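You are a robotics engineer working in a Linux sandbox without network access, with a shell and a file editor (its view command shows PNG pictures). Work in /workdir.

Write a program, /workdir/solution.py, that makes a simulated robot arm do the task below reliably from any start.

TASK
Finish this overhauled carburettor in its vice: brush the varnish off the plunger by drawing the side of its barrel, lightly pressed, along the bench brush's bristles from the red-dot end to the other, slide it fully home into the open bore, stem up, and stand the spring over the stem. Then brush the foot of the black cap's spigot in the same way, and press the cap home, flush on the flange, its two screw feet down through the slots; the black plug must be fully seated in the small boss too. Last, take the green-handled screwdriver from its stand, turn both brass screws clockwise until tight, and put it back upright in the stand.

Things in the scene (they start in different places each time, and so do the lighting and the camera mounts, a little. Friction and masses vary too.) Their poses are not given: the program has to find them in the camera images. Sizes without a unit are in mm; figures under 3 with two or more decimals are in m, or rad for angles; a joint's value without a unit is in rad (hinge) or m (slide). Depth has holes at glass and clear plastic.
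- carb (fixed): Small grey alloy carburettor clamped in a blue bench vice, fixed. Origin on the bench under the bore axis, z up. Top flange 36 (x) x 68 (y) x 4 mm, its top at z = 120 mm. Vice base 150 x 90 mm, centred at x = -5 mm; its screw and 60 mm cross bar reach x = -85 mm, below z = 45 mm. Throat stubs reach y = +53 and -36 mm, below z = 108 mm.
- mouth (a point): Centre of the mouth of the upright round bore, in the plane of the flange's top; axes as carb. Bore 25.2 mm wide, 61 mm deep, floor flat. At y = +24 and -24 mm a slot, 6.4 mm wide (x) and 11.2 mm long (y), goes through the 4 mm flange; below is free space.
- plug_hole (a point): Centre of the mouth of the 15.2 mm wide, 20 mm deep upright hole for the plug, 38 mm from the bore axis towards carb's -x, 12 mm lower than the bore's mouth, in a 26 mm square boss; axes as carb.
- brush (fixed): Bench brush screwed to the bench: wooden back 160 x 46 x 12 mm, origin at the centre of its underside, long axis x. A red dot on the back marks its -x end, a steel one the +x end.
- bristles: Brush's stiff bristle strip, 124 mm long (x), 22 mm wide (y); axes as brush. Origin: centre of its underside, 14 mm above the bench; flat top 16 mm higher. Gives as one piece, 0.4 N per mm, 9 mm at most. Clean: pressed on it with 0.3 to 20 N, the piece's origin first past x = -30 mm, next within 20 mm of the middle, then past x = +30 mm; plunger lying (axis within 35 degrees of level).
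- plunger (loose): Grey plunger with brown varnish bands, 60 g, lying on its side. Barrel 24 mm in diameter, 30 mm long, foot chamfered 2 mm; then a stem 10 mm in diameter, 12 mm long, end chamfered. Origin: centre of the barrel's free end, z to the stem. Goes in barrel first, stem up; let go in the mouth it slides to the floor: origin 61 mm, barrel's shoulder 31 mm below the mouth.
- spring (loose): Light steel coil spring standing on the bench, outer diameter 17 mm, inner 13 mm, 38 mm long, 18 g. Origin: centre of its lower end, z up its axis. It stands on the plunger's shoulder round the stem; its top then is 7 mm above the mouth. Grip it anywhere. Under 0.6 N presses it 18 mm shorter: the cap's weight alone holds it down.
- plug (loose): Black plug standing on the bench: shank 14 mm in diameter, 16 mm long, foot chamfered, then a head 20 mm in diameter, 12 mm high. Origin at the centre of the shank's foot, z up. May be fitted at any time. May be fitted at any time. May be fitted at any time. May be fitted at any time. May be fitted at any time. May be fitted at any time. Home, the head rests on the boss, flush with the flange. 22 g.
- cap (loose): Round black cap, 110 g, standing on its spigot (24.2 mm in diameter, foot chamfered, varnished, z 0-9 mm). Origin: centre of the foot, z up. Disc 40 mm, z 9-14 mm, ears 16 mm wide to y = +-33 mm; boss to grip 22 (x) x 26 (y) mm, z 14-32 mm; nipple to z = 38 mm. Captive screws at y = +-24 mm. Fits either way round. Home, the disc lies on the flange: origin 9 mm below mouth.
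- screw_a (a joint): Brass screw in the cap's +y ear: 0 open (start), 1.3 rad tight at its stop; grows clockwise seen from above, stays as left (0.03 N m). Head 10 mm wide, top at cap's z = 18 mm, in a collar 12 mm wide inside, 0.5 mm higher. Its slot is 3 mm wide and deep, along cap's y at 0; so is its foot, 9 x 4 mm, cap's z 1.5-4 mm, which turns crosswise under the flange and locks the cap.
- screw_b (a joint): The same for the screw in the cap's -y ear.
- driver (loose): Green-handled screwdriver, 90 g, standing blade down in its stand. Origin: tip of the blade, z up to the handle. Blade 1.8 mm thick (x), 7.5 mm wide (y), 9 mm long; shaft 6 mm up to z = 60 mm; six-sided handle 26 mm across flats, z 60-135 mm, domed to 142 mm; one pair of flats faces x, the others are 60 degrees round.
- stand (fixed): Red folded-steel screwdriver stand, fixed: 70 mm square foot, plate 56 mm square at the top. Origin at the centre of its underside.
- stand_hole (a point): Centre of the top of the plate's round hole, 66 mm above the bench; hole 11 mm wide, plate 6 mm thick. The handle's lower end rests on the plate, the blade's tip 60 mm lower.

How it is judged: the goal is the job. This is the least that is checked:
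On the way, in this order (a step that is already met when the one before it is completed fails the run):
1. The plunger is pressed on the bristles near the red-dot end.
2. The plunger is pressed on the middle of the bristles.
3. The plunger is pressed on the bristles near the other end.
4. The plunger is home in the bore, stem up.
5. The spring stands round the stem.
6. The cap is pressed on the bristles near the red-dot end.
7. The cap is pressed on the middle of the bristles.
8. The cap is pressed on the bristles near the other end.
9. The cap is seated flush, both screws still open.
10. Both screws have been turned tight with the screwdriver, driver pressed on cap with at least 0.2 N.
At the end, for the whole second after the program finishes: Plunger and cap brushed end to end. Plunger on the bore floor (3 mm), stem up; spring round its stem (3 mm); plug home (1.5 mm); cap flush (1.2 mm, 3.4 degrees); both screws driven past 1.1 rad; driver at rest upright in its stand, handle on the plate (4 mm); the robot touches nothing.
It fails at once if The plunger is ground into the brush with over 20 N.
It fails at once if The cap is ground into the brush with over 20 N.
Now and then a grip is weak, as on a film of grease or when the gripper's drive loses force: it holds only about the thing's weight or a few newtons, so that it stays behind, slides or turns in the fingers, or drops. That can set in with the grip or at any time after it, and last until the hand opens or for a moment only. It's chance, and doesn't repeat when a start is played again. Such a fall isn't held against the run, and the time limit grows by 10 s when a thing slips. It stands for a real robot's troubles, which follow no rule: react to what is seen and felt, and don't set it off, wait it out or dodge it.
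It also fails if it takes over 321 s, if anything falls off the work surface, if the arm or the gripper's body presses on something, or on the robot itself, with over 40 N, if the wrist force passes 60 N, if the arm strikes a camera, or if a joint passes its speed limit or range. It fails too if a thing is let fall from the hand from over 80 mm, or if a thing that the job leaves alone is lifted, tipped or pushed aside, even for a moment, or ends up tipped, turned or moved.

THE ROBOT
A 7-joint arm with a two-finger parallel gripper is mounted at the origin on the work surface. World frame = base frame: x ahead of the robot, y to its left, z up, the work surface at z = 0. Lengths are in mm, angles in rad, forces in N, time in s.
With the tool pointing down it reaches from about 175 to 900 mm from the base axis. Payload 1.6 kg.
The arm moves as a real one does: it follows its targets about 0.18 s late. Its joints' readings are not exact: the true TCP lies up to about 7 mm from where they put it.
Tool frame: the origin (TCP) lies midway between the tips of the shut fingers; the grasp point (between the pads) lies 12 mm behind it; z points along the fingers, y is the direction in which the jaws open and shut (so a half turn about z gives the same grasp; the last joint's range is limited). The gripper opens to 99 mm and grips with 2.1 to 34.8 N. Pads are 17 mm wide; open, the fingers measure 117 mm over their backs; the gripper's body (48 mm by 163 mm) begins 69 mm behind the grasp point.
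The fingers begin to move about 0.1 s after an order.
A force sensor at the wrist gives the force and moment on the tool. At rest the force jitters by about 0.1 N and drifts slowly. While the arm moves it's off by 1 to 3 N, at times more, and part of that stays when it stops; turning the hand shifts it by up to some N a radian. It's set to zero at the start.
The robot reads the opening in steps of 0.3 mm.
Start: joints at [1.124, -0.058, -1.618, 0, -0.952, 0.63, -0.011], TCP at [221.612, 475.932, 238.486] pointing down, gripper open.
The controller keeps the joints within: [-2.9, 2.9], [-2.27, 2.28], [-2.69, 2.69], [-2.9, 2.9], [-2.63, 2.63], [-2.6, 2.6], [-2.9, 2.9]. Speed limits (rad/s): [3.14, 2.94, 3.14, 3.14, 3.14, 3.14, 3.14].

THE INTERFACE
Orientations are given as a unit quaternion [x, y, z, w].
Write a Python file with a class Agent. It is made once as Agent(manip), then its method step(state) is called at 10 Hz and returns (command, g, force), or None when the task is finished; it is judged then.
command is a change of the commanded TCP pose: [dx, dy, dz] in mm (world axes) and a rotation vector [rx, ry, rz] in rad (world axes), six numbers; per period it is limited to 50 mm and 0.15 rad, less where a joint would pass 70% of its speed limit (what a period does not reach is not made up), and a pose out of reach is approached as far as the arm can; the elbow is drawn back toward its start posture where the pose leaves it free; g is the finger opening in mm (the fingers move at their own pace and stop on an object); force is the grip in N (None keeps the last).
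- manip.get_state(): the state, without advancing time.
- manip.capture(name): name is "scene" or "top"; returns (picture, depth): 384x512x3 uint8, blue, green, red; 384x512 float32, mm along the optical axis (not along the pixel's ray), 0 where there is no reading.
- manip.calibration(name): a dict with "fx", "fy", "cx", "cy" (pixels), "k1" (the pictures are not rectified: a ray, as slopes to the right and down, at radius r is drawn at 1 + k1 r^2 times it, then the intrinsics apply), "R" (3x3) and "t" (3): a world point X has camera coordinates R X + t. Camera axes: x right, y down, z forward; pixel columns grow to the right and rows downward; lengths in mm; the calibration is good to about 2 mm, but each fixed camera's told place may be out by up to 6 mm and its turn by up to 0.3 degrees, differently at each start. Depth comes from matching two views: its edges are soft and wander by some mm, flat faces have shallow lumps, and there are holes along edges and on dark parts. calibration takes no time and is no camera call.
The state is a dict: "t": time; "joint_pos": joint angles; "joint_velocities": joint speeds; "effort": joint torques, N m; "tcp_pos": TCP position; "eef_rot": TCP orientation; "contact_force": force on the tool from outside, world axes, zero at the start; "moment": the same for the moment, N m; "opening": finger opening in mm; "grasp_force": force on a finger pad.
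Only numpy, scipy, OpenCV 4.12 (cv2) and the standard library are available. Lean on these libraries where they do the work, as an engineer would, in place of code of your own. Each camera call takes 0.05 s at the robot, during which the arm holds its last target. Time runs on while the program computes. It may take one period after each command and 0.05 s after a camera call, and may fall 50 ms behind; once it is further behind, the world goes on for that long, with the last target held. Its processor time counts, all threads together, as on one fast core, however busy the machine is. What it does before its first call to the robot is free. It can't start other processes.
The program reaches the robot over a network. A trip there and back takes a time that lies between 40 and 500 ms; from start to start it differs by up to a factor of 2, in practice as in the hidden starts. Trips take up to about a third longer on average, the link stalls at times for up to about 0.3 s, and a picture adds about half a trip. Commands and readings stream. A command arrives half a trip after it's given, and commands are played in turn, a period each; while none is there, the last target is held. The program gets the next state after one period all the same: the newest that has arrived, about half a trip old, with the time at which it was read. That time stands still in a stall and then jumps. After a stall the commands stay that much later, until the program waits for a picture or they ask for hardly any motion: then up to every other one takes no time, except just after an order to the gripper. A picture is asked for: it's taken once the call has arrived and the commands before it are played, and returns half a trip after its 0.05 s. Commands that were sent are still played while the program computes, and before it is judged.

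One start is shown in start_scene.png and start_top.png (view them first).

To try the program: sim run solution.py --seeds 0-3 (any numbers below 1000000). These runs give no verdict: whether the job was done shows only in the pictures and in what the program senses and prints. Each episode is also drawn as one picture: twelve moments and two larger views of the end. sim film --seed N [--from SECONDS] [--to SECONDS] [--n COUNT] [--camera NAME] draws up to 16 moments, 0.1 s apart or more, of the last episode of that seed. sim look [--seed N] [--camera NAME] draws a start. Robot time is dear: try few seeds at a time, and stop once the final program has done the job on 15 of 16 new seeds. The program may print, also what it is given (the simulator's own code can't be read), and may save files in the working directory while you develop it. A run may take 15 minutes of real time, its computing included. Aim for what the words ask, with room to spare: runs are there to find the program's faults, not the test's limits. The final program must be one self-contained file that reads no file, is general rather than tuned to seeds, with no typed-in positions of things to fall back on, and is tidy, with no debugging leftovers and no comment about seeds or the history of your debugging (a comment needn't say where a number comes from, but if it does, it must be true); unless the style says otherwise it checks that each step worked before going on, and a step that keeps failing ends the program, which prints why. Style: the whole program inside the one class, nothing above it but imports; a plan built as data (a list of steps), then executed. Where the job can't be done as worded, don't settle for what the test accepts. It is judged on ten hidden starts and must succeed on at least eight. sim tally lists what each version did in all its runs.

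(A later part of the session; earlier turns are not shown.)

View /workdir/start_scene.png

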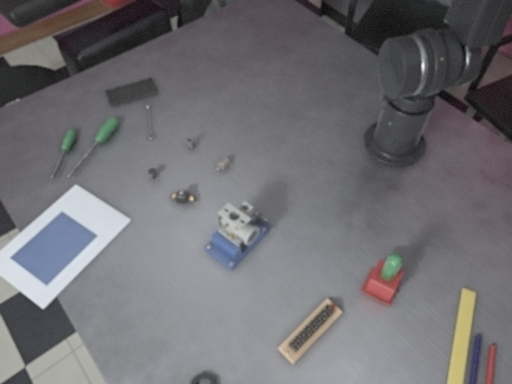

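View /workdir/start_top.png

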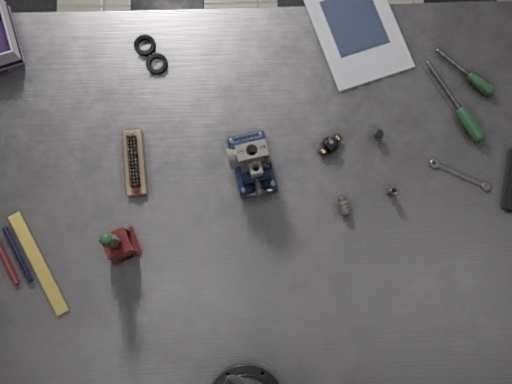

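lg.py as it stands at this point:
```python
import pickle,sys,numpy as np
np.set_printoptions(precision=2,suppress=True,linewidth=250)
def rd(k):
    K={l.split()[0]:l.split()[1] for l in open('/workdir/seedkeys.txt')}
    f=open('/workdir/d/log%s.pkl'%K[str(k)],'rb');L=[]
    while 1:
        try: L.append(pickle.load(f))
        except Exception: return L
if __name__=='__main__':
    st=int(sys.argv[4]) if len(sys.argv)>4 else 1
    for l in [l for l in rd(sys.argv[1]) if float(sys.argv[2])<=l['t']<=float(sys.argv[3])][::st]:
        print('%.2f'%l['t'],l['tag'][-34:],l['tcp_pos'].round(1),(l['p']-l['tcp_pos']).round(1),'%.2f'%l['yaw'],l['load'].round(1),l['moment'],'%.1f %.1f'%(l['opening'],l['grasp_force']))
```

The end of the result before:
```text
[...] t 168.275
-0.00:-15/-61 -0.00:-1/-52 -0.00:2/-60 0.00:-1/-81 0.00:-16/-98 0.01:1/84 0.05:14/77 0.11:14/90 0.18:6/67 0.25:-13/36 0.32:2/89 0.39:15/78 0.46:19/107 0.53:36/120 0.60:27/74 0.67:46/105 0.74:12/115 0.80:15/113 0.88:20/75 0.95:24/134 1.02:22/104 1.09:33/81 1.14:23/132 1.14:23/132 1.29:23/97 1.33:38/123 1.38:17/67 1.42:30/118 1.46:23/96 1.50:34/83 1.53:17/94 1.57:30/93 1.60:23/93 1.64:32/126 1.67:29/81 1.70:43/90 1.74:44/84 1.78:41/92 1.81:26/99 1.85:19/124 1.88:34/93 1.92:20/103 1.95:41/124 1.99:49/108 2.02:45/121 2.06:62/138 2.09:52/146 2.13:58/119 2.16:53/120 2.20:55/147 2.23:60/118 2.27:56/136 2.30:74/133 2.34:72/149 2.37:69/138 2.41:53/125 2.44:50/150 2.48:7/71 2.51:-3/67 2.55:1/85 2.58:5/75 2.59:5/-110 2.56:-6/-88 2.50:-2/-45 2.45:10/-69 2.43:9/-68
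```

```bash
cd /workdir; python3 lg.py 2 95 122 3; python3 lg.py 2 28 38 5; python3 lg.py 1 120 122; sim film --seed 2 --from 96 --to 126 --n 12
```

View /workdir/pics/film_25_2.png

```text
95.07 ake/take_standing/grip/close/close [ 560.  -205.8   19.7] [0.1 0.  0.2] -0.63 [-0.1  0.   1. ] [ 0.01 -0.01 -0.  ] 44.1 0.0
95.37 ake/take_standing/grip/close/close [ 560.  -205.8   19.7] [0.1 0.  0.1] -0.63 [-0.1  0.3  1. ] [-0.01 -0.01 -0.  ] 34.3 0.0
95.67 ake/take_standing/grip/close/close [ 560.  -205.8   19.8] [-0.  0.  0.] -0.63 [-0.   0.3  0.8] [ 0.02 -0.04 -0.01] 22.8 0.1
95.97 ake/take_standing/grip/close/close [ 560.  -205.8   19.8] [-0.  0.  0.] -0.63 [-0.1  0.3  0.8] [ 0.05 -0.04  0.01] 21.8 32.0
96.27 brush/travel/move [ 560.  -205.8   19.8] [-0.   0.  16.9] -0.63 [0.  0.5 0.9] [ 0.06 -0.02 -0.01] 21.8 32.0
96.56 brush/travel/move [ 558.4 -205.3   26. ] [ 1.7 -0.5 72. ] -0.63 [-0.5  0.1 -1.3] [0.01 0.   0.01] 21.8 32.0
96.87 brush/travel/move [ 560.8 -206.2   81.1] [-0.7  0.4 68.2] -0.63 [ 0.2  0.1 -0.6] [-0.01  0.   -0.  ] 21.8 32.0
97.17 brush/travel/move [ 561.  -206.3  138.4] [-2.3 14.2 15.4] -0.62 [ 0.1  0.1 -0.1] [ 0.01 -0.    0.01] 21.8 32.0
97.46 brush/travel/move [ 559.3 -200.1  152.5] [-6.5 70.5  1.3] -0.57 [ 0.4 -0.2 -0.6] [-0.06 -0.02 -0.  ] 21.8 32.0
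97.75 brush/travel/move [ 554.9 -152.9  153.4] [-11.2 118.8   0.5] -0.49 [-0.6 -0.5 -0.2] [-0.03 -0.01  0.01] 21.8 32.0
98.06 brush/travel/move [546.9 -64.5 154.1] [-13.6 139.1  -0.2] -0.40 [ 0.  -0.5 -0.5] [-0.01 -0.    0.01] 21.8 32.0
98.37 brush/travel/move [536.7  44.2 154.4] [-13.1 132.5  -0.5] -0.31 [-0.1 -0.2 -1.3] [ 0.   -0.01  0.01] 21.5 32.0
98.66 brush/travel/move [525.9 146.2 154.2] [ -9.5 106.3  -0.3] -0.25 [-1.7  0.5 -0.8] [ 0.01  0.01 -0.  ] 21.5 32.0
98.97 brush/travel/move [517.  233.2 153.7] [-3.4 48.9  0.2] -0.22 [-0.5  1.1 -0.1] [ 0.04  0.   -0.  ] 21.5 32.0
99.27 brush/travel/move [513.3 277.  153.4] [  0.3   5.1 -30.9] -0.22 [-0.2  0.6  0.2] [ 0.03  0.01 -0.  ] 21.5 32.0
99.56 brush/travel/move [514.5 281.9 136.7] [ -0.9   0.1 -66.4] -0.22 [-0.2  0.6 -0. ] [ 0.01 -0.    0.01] 21.5 32.0
99.87 brush/tare/settle [513.  281.7  83. ] [  0.6   0.4 -28.2] -0.22 [ 0.1 -0.3 -0.5] [ 0.01 -0.    0.  ] 21.5 32.0
100.17 brush/tare/settle [513.  281.8  55.8] [ 0.6  0.3 -1. ] -0.22 [-0.3  0.3 -0.2] [0.   0.01 0.  ] 21.5 32.0
100.46 brush/tare/settle [514.  282.3  55.6] [-0.4 -0.2 -0.7] -0.22 [0.1 0.  0.1] [ 0.02 -0.03 -0.01] 21.5 32.0
100.77 brush/tare/settle [513.9 282.2  55.3] [-0.3 -0.2 -0.5] -0.22 [0.1 0.1 0.2] [ 0.02 -0.03  0.01] 21.5 32.0
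101.06 brush/tare/mean_force [513.8 282.2  55. ] [-0.2 -0.1 -0.1] -0.22 [0.  0.1 0.2] [ 0.03 -0.04  0.  ] 21.5 32.0
101.36 brush [513.7 282.2  54.9] [-0.1 -0.1 -1.5] -0.22 [-0.  -0.2  0. ] [ 0.01 -0.02  0.  ] 21.5 32.0
101.67 brush [513.5 282.   53.8] [ 0.1  0.1 -1.9] -0.22 [0.2 0.1 0.7] [ 0.03 -0.06  0.  ] 21.5 32.0
101.97 brush [513.5 282.   52.3] [ 0.1  0.1 -1.9] -0.22 [-0.4 -0.1  1.3] [-0.01  0.    0.01] 21.5 32.0
102.27 brush/wait [513.5 282.   50.8] [0.1 0.  0.2] -0.22 [-0.4 -0.2  1.6] [-0.03  0.04 -0.  ] 21.5 32.0
102.57 brush/move [513.5 282.   50.7] [ 0.6 -0.   0.4] -0.22 [-0.4 -0.2  1.8] [-0.03  0.04  0.01] 21.5 32.0
102.86 brush/move [513.5 282.   50.7] [ 6.5 -1.4  0.4] -0.22 [-0.3 -0.2  1.6] [-0.04  0.04  0.01] 21.5 32.0
103.17 brush/move [517.8 281.4  51.2] [13.7 -3.5 -0.2] -0.22 [-1.   0.2  1.7] [0.03 0.07 0.01] 21.5 32.0
103.46 brush/move [527.7 278.9  51. ] [18.9 -4.3  0.1] -0.22 [-0.8  0.3  1.5] [0.04 0.08 0.01] 21.5 32.0
103.76 brush/move [541.8 275.7  51. ] [21.4 -4.9  0.1] -0.22 [-0.4  0.4  1.5] [0.03 0.1  0.01] 21.5 32.0
104.06 brush/move [558.1 272.   51. ] [21.5 -4.9  0.1] -0.22 [-0.5  0.1  1.4] [0.03 0.09 0.01] 21.5 32.0
104.36 brush/move [574.6 268.2  51. ] [19.  -4.3  0.1] -0.22 [-0.8  0.2  1.6] [0.05 0.09 0.  ] 21.5 32.0
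104.67 brush/move [589.8 264.7  51. ] [13.7 -3.1  0.1] -0.22 [-0.7  0.3  1.6] [0.03 0.09 0.  ] 21.5 32.0
104.96 brush/move [600.7 262.3  51. ] [ 6.5 -1.5  0.1] -0.22 [-0.6  0.2  1.3] [0.04 0.08 0.  ] 21.5 32.0
105.27 brush/mean_force [606.4 261.   51. ] [ 0.8 -0.2  0. ] -0.22 [-0.5  0.4  1.5] [0.04 0.09 0.01] 21.5 32.0
105.56 brush/move [607.1 260.8  51.1] [ 0.1 -0.   2.5] -0.22 [-0.8  0.2  1.9] [0.03 0.09 0.02] 21.5 32.0
105.85 brush/tare/settle [607.3 260.9  51.3] [-0.1 -0.1  9.8] -0.22 [-0.4  0.2  1.5] [0.03 0.08 0.  ] 21.5 32.0
106.16 brush/tare/settle [607.4 260.8  60. ] [-0.2 -0.   1. ] -0.22 [-0.1  0.2 -0.5] [ 0.01 -0.    0.01] 21.5 32.0
106.47 brush/tare/mean_force [607.1 260.7  61. ] [0.1 0.1 0.1] -0.22 [-0.2 -0.  -0.8] [-0.01 -0.    0.01] 21.5 32.0
106.76 seat_cap/travel/move [607.2 260.7  61.1] [ 0.   0.1 36.5] -0.22 [-0.  0.  0.] [ 0.01 -0.    0.01] 21.5 32.0
107.07 seat_cap/travel/move [606.4 260.4  80.4] [ 0.8  0.4 68.4] -0.22 [-0.4 -0.4  0.3] [-0.01 -0.   -0.01] 21.5 32.0
107.37 seat_cap/travel/move [608.4 261.2 135.8] [ -4.6 -10.5  18. ] -0.17 [ 0.2 -0.1  0.5] [-0.  0. -0.] 21.5 32.0
107.66 seat_cap/travel/move [606.2 257.2 152.8] [-17.2 -51.4   1. ] 0.08 [ 0.2  0.4 -0.1] [ 0.03 -0.02  0.  ] 21.5 32.0
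107.97 seat_cap/travel/move [594.3 222.8 152.6] [-26.9 -82.3   1.3] 0.45 [0.7 0.2 0.6] [ 0.04 -0.02  0.01] 21.5 32.0
108.25 seat_cap/travel/move [576.  166.9 153.2] [-31.2 -94.5   0.6] 0.83 [ 0.6 -0.4  0.1] [ 0.01 -0.   -0.01] 21.5 32.0
108.57 seat_cap/travel/move [552.2  94.9 153.7] [-25.2 -76.2   0.2] 1.13 [ 0.9 -0.5  0.2] [ 0.   -0.01 -0.01] 21.5 32.0
108.87 seat_cap/travel/move [532.3  35.2 153.8] [-12.4 -38.2   0.1] 1.25 [-0.3  0.4  0.9] [-0.03  0.   -0.01] 21.5 32.0
109.16 seat_cap/insert/insert/move [521.    1.9 153.8] [-1.2 -4.9 -1.9] 1.25 [0.5 0.2 0.1] [-0.03  0.01  0.01] 21.5 32.0
109.46 seat_cap/insert/insert/move [519.3  -2.7 152.2] [  0.5  -0.3 -10.3] 1.25 [0.2 0.  0.2] [-0.01 -0.   -0.01] 21.5 32.0
109.77 seat_cap/insert/insert/tare/settle [519.7  -2.9 144.8] [ 0.2 -0.1 -3. ] 1.25 [0.4 0.3 0.5] [-0.   -0.   -0.01] 21.5 32.0
110.07 _cap/insert/insert/tare/mean_force [519.8  -3.  141.8] [ 0.1 -0.   0.1] 1.25 [0.1 0.  0.5] [-0.   -0.   -0.01] 21.5 32.0
110.37 seat_cap/insert/insert/descend [519.9  -3.  141.7] [-0.   0.  -0.8] 1.25 [ 0.   0.  -0.1] [ 0.    0.   -0.01] 21.5 32.0
110.67 seat_cap/insert/insert/descend [519.9  -3.  141.5] [-0.  0. -2.] 1.25 [ 0.2  0.  -0.1] [-0.01 -0.    0.01] 21.5 32.0
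110.97 seat_cap/insert/insert/descend [519.9  -3.  140.1] [-0.   0.  -1.9] 1.25 [0.2 0.1 0.1] [-0.01 -0.03 -0.01] 21.5 32.0
111.26 seat_cap/insert/insert/descend [519.8  -3.  138.7] [ 0.  0. -2.] 1.25 [ 0.4 -0.1  0.2] [-0.01 -0.01  0.01] 21.5 32.0
111.56 seat_cap/insert/insert/descend [519.9  -3.  137.5] [-0.   0.  -1.2] 1.25 [-0.7 -0.3  3.9] [-0.01  0.09 -0.01] 21.5 32.0
111.86 seat_cap/insert/insert/descend [520.4  -3.  137.4] [-0.6  0.  -1.2] 1.25 [-1.4 -0.1  8.9] [ 0.02  0.27 -0.  ] 21.5 32.0
112.17 seat_cap/insert/insert/descend [520.4  -3.  137.4] [-0.8 -0.  -1.2] 1.25 [-1.7 -0.   9.5] [ 0.01  0.28 -0.  ] 21.5 32.0
112.47 seat_cap/insert/insert/move [520.4  -3.  137.4] [-0.9 -0.   4.4] 1.25 [-1.3 -0.2  9.8] [0.02 0.25 0.  ] 21.5 32.0
112.76 seat_cap/insert/insert/tare/settle [519.5  -3.  137.9] [0.4 0.  4. ] 1.29 [ 0.2 -0.3 -0. ] [ 0.   -0.02  0.  ] 21.5 32.0
113.06 _cap/insert/insert/tare/mean_force [519.8  -3.  141.5] [0.1 0.  0.4] 1.29 [ 0.  -0.2  0.1] [-0.01 -0.02 -0.01] 21.5 32.0
113.37 seat_cap/insert/insert/descend [519.8  -3.  141.7] [ 0.1  0.  -0.3] 1.29 [-0.2  0.1 -0. ] [ 0.   -0.01  0.  ] 21.5 32.0
113.66 seat_cap/insert/insert/descend [519.8  -3.  141.8] [ 0.1  0.  -1.9] 1.29 [-0.1  0.2 -0. ] [-0.01 -0.   -0.01] 21.5 32.0
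113.97 seat_cap/insert/insert/descend [519.8  -3.  141. ] [ 0.1  0.  -1.8] 1.29 [0.1 0.1 0. ] [ 0.    0.   -0.01] 21.5 32.0
114.27 seat_cap/insert/insert/descend [519.8  -3.1 139.6] [ 0.  0. -2.] 1.29 [-0.  0.  0.] [ 0.01  0.01 -0.01] 21.5 32.0
114.57 seat_cap/insert/insert/descend [519.8  -3.  138.1] [ 0.   0.  -1.8] 1.29 [-0.  0. -0.] [-0.   -0.   -0.01] 21.5 32.0
114.87 seat_cap/insert/insert/descend [519.9  -3.  137.5] [-0.1  0.  -1.2] 1.29 [-1.8 -0.1  6.7] [-0.    0.29 -0.03] 21.5 32.0
115.17 seat_cap/insert/insert/descend [519.9  -3.  137.4] [-0.5  0.  -1.2] 1.29 [-2.7  0.   9.8] [ 0.02  0.45 -0.04] 21.5 32.0
115.47 seat_cap/insert/insert/descend [519.9  -3.  137.4] [-0.8  0.1 -1.2] 1.29 [-2.3  0.1 10.2] [ 0.04  0.38 -0.02] 21.5 32.0
115.61 seat_cap/insert/insert/move [519.9  -3.  137.4] [-0.   0.   4.4] 1.21 [-2.1 -0.   9.8] [ 0.04  0.32 -0.03] 21.5 32.0
116.07 seat_cap/insert/insert/tare/settle [519.3  -3.  139.6] [0.6 0.  2.3] 1.21 [ 0.3 -0.3  0. ] [-0.03 -0.11 -0.01] 21.5 32.0
116.37 _cap/insert/insert/tare/mean_force [519.7  -3.  141.6] [0.1 0.  0.3] 1.21 [ 0.3 -0.2 -0.5] [-0.03 -0.06  0.1 ] 21.5 32.0
116.67 seat_cap/insert/insert/descend [519.7  -3.  141.7] [ 0.1  0.  -0.4] 1.21 [-0.  -0.   0.1] [ 0.   -0.05  0.14] 21.5 32.0
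116.97 seat_cap/insert/insert/descend [519.7  -3.  141.8] [ 0.1  0.  -1.9] 1.21 [-0.2  0.1  0.5] [ 0.   -0.03  0.14] 21.5 32.0
117.27 seat_cap/insert/insert/descend [519.8  -3.  141.1] [ 0.1  0.  -1.2] 1.21 [-0.6  0.4  2.1] [0.03 0.09 0.14] 21.5 32.0
117.56 seat_cap/insert/insert/descend [519.8  -3.  140.4] [ 0.1  0.  -1.2] 1.21 [-0.8  0.3  2.4] [0.03 0.1  0.17] 21.5 32.0
117.87 seat_cap/insert/insert/descend [519.8  -3.  139.3] [ 0.   0.  -1.2] 1.21 [-0.5  0.5  2.4] [0.03 0.09 0.16] 21.5 32.0
118.17 seat_cap/insert/insert/descend [519.8  -3.  138.5] [ 0.   0.1 -1. ] 1.21 [-0.6  0.3  2.3] [0.03 0.1  0.16] 21.5 32.0
118.46 seat_cap/insert/insert/descend [519.8  -3.  137.7] [-0.   0.1 -1.2] 1.21 [-0.5  0.1  2.4] [0.02 0.09 0.16] 21.5 32.0
118.77 seat_cap/insert/insert/descend [519.7  -3.1 137.4] [-0.3 -0.  -1.2] 1.21 [-2.6 -0.5  9.2] [-0.12  0.42  0.15] 21.5 32.0
119.06 seat_cap/insert/insert/descend [519.7  -3.1 137.4] [-0.7 -0.1 -1.2] 1.21 [-3.1 -0.5 12.3] [-0.11  0.5   0.17] 21.5 32.0
119.37 seat_cap/insert/insert/move [519.7  -3.1 137.4] [-0.8 -0.1  4.4] 1.21 [-2.4 -0.5 11.8] [-0.1   0.37  0.16] 21.5 32.0
119.65 seat_cap/insert/insert/tare/settle [519.6  -3.1 138.8] [0.9 1.9 3.1] 1.25 [ 1.7 -1.1 -0.2] [-0.11 -0.37  0.14] 21.5 32.0
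119.96 seat_cap/insert/insert/tare/settle [520.   -1.8 141.8] [0.5 0.7 0.1] 1.25 [-0.6 -2.4  1.3] [-0.48  0.06 -0.  ] 21.5 32.0
120.27 seat_cap/insert/insert/tare/settle [520.1  -1.6 141.8] [0.4 0.5 0.1] 1.25 [-1.  -3.7  1.6] [-0.78  0.19 -0.01] 21.5 32.0
120.55 seat_cap/insert/insert/tare/settle [520.1  -1.5 141.8] [0.4 0.4 0.1] 1.25 [-1.3 -4.4  1.9] [-0.93  0.27  0.01] 21.5 32.0
120.87 seat_cap/insert/insert/tare/settle [520.1  -1.5 141.8] [0.4 0.4 0.1] 1.25 [-1.6 -4.8  2. ] [-1.03  0.29  0.  ] 21.5 32.0
121.17 _cap/insert/insert/tare/mean_force [520.1  -1.5 141.8] [0.4 0.4 0.1] 1.25 [-1.6 -4.9  1.9] [-1.02  0.27  0.  ] 21.5 32.0
121.46 seat_cap/insert/insert/descend [520.1  -1.5 141.8] [ 0.4  0.4 -0.4] 1.25 [-0.   0.   0.1] [-1.03  0.29  0.02] 21.5 32.0
121.77 seat_cap/insert/insert/descend [520.1  -1.5 141.7] [ 0.4  0.4 -1.8] 1.25 [ 0.3 -0.2  0.1] [-1.04  0.25  0.01] 21.5 32.0
28.07 take/take_standing/settle [ 589.7 -336.3   21.5] [0.  0.  0.4] -1.30 [-0.5 -0.3 -0. ] [-0.01 -0.    0.  ] 40.0 0.0
28.57 ake/take_standing/grip/close/close [ 589.7 -336.3   21.8] [0.  0.  0.1] -1.30 [-0.5 -0.3 -0.1] [ 0.   -0.01 -0.  ] 32.6 0.0
29.06 ake/take_standing/grip/close/close [ 589.7 -336.3   21.9] [0.1 0.1 0. ] -1.30 [-0.4 -0.1 -0.2] [ 0.   -0.02  0.01] 19.0 20.0
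29.57 seat_plug/travel/move [ 589.7 -336.3   21.9] [0.1 0.  4.6] -1.30 [-0.5 -0.2 -0.1] [-0.01 -0.01  0.  ] 19.6 4.0
30.06 seat_plug/travel/move [ 589.1 -335.9   42.6] [ 0.7 -0.3 78.5] -1.30 [-0.2 -0.2 -0.9] [-0.01 -0.   -0.01] 19.6 4.0
30.56 seat_plug/travel/move [ 590.7 -336.8  140.6] [-6.1 17.4 15.3] -1.26 [-0.3 -0.4 -0. ] [-0.   -0.   -0.01] 19.6 4.0
31.07 seat_plug/travel/move [ 584.1 -317.   155.9] [-42.1 136.1   0. ] -0.86 [ 0.1 -1.2 -0.5] [-0.08 -0.05 -0.01] 19.6 4.0
31.57 seat_plug/travel/move [ 545.1 -189.   156. ] [-50.3 162.   -0.1] -0.42 [-0.7 -1.5 -0.5] [ 0.   -0.    0.01] 19.6 4.0
32.07 seat_plug/travel/move [497.4 -34.7 156.5] [-13.6  43.6  -9.6] -0.32 [-0.6 -0.2 -0.4] [ 0.02 -0.    0.01] 19.6 4.0
32.57 seat_plug/insert/insert/move [483.9   8.2 148.1] [ -0.1   0.7 -16.2] -0.32 [-0.3 -0.4 -0.2] [ 0.   -0.01  0.  ] 19.6 4.0
33.07 plug/insert/insert/tare/mean_force [483.5   8.9 132.1] [ 0.2  0.  -0.2] -0.32 [-0.5 -0.4 -0.2] [ 0.01 -0.01  0.01] 19.6 4.0
33.56 seat_plug/insert/insert/descend [483.9   9.  131.7] [-0.2 -0.1 -1.3] -0.32 [ 0.2  0.  -0. ] [ 0. -0.  0.] 19.6 4.0
34.07 seat_plug/insert/insert/descend [483.6   8.9 129.5] [ 0.1  0.  -1.7] -0.32 [0.3 0.  0.2] [-0.01 -0.01  0.  ] 19.6 4.0
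34.47 seat_plug/insert/insert/descend [483.7   8.9 127.5] [ 0. -0. -2.] -0.32 [ 0.3  0.1 -0.1] [ 0.   -0.01 -0.  ] 19.6 4.0
35.06 seat_plug/insert/insert/descend [483.7   8.9 125.1] [ 0.  0. -2.] -0.32 [-0.1 -0.  -0.2] [-0.01 -0.01 -0.  ] 19.6 4.0
35.56 seat_plug/insert/insert/descend [483.7   8.9 122.7] [ 0.  0. -2.] -0.32 [ 0.1 -0.1 -0.1] [-0.   -0.01 -0.01] 19.6 4.0
36.07 seat_plug/insert/insert/descend [483.7   8.9 120.3] [ 0. -0. -2.] -0.32 [-0.1  0.1  0.1] [ 0.01  0.01 -0.  ] 19.6 4.0
36.57 seat_plug/insert/insert/descend [483.7   8.9 117.8] [ 0.  0. -2.] -0.32 [ 0.1 -0.1  0.1] [0.   0.01 0.01] 19.6 4.0
37.07 seat_plug/insert/insert/descend [483.7   8.9 115.4] [ 0.   0.  -1.9] -0.32 [ 0.3  0.2 -0.1] [ 0.   -0.02  0.  ] 19.6 4.0
37.56 seat_plug/insert/insert/descend [483.8   8.9 113.3] [-0.1  0.  -1.4] -0.32 [0.1 0.1 0.7] [ 0.01 -0.   -0.  ] 19.6 4.0
120.08 take/take_driver/close/close [370.4 264.5  94.3] [-0.  -0.1 -0. ] 1.59 [ 0.  -0.4 -0.1] [-0.01 -0.   -0.  ] 41.9 0.0
120.18 take/take_driver/close/close [370.4 264.5  94.3] [-0.  -0.1  0. ] 1.59 [-0.1 -0.4 -0.1] [-0.01  0.01  0.  ] 38.1 0.0
120.28 take/take_driver/close/close [370.4 264.5  94.3] [-0.  -0.1  0. ] 1.59 [-0.1 -0.3 -0. ] [-0.02 -0.    0.  ] 34.0 0.0
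120.39 take/take_driver/close/close [370.3 264.4  94.3] [ 0. -0.  0.] 1.59 [-0.5 -0.5 -0.1] [-0.03  0.05  0.  ] 29.6 0.1
120.49 take/take_driver/close/close [370.2 264.4  94.2] [0.1 0.  0.1] 1.59 [-0.2 -0.2  0.2] [-0.  0.  0.] 25.8 8.0
120.58 take/take_driver/close/close [370.2 264.4  94.2] [ 0.1 -0.   0.1] 1.59 [-0.1 -0.3  0.1] [-0.02  0.02 -0.01] 25.8 8.0
120.69 take/take_driver/close/close [370.2 264.4  94.3] [ 0.1 -0.   0.1] 1.59 [-0.2 -0.4 -0.2] [-0.02  0.02  0.  ] 25.8 6.0
120.78 take/take_driver/close/close [370.2 264.4  94.2] [ 0.1 -0.   0.1] 1.59 [-0.3 -0.4  0.1] [-0.03  0.03 -0.  ] 26.1 2.7
120.89 take/take_driver/close/close [370.2 264.4  94.2] [ 0.1 -0.   0.1] 1.59 [-0.3 -0.4  0.3] [-0.02  0.02 -0.  ] 26.1 2.6
120.98 take/take_driver/close/close [370.2 264.4  94.2] [ 0.1 -0.   0.1] 1.59 [-0.4 -0.4  0.2] [-0.03  0.04  0.01] 26.1 2.6
121.08 take/take_driver/close/close [370.2 264.4  94.2] [ 0.1 -0.   0.1] 1.59 [-0.3 -0.3  0.2] [-0.02  0.03  0.  ] 26.1 2.6
121.18 take/take_driver/open [370.2 264.4  94.2] [ 0.1 -0.   0.1] 1.59 [-0.3 -0.4  0.2] [-0.02  0.03 -0.  ] 26.1 2.6
121.28 take/take_driver/open [370.2 264.4  94.2] [ 0.1 -0.   0.1] 1.59 [-0.4 -0.3  0.4] [-0.02  0.03 -0.  ] 26.1 2.6
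121.39 take/take_driver/open [370.2 264.4  94.2] [ 0.1 -0.   0.1] 1.59 [-0.2 -0.3  0.2] [-0.01  0.02  0.01] 26.1 2.6
121.49 take/take_driver/open [370.3 264.4  94.2] [ 0.1 -0.   0.1] 1.59 [-0.  -0.2  0. ] [-0.01 -0.01  0.02] 31.8 0.0
121.58 take/take_driver/move [370.3 264.4  94.2] [ 0.1 -0.   0.1] 1.57 [-0.  -0.2  0. ] [-0.   -0.    0.02] 40.5 0.0
121.69 take/take_driver/move [370.3 264.4  94.2] [ 0.1 -0.   0.1] 1.52 [-0.1 -0.2 -0.1] [ 0.  0. -0.] 41.9 0.0
121.78 take/take_driver/move [370.2 264.4  94.2] [ 0.1 -0.   0.1] 1.43 [ 0.  -0.1  0.1] [ 0. -0. -0.] 41.9 0.0
121.89 take/take_driver/move [370.2 264.4  94.2] [0.1 0.  0.2] 1.32 [-0.1 -0.1  0. ] [-0.01 -0.01  0.  ] 41.9 0.0
121.99 take/take_driver/move [370.2 264.4  94.2] [0.1 0.  0.2] 1.20 [ 0.  -0.4 -0.1] [-0.01  0.   -0.01] 41.9 0.0
picture: /workdir/pics/part_0_2.png
```

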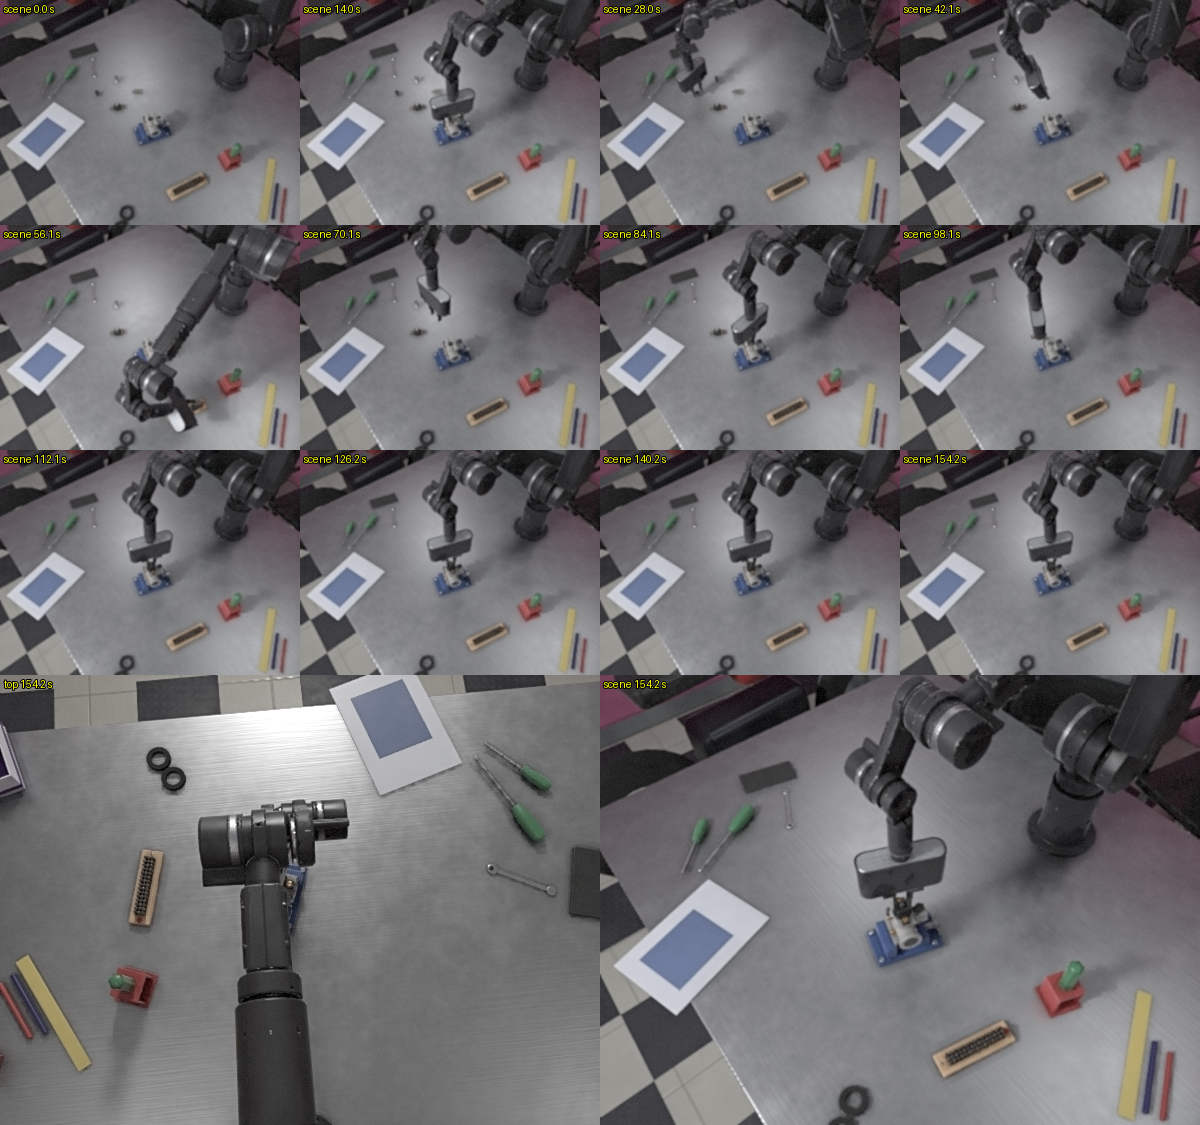

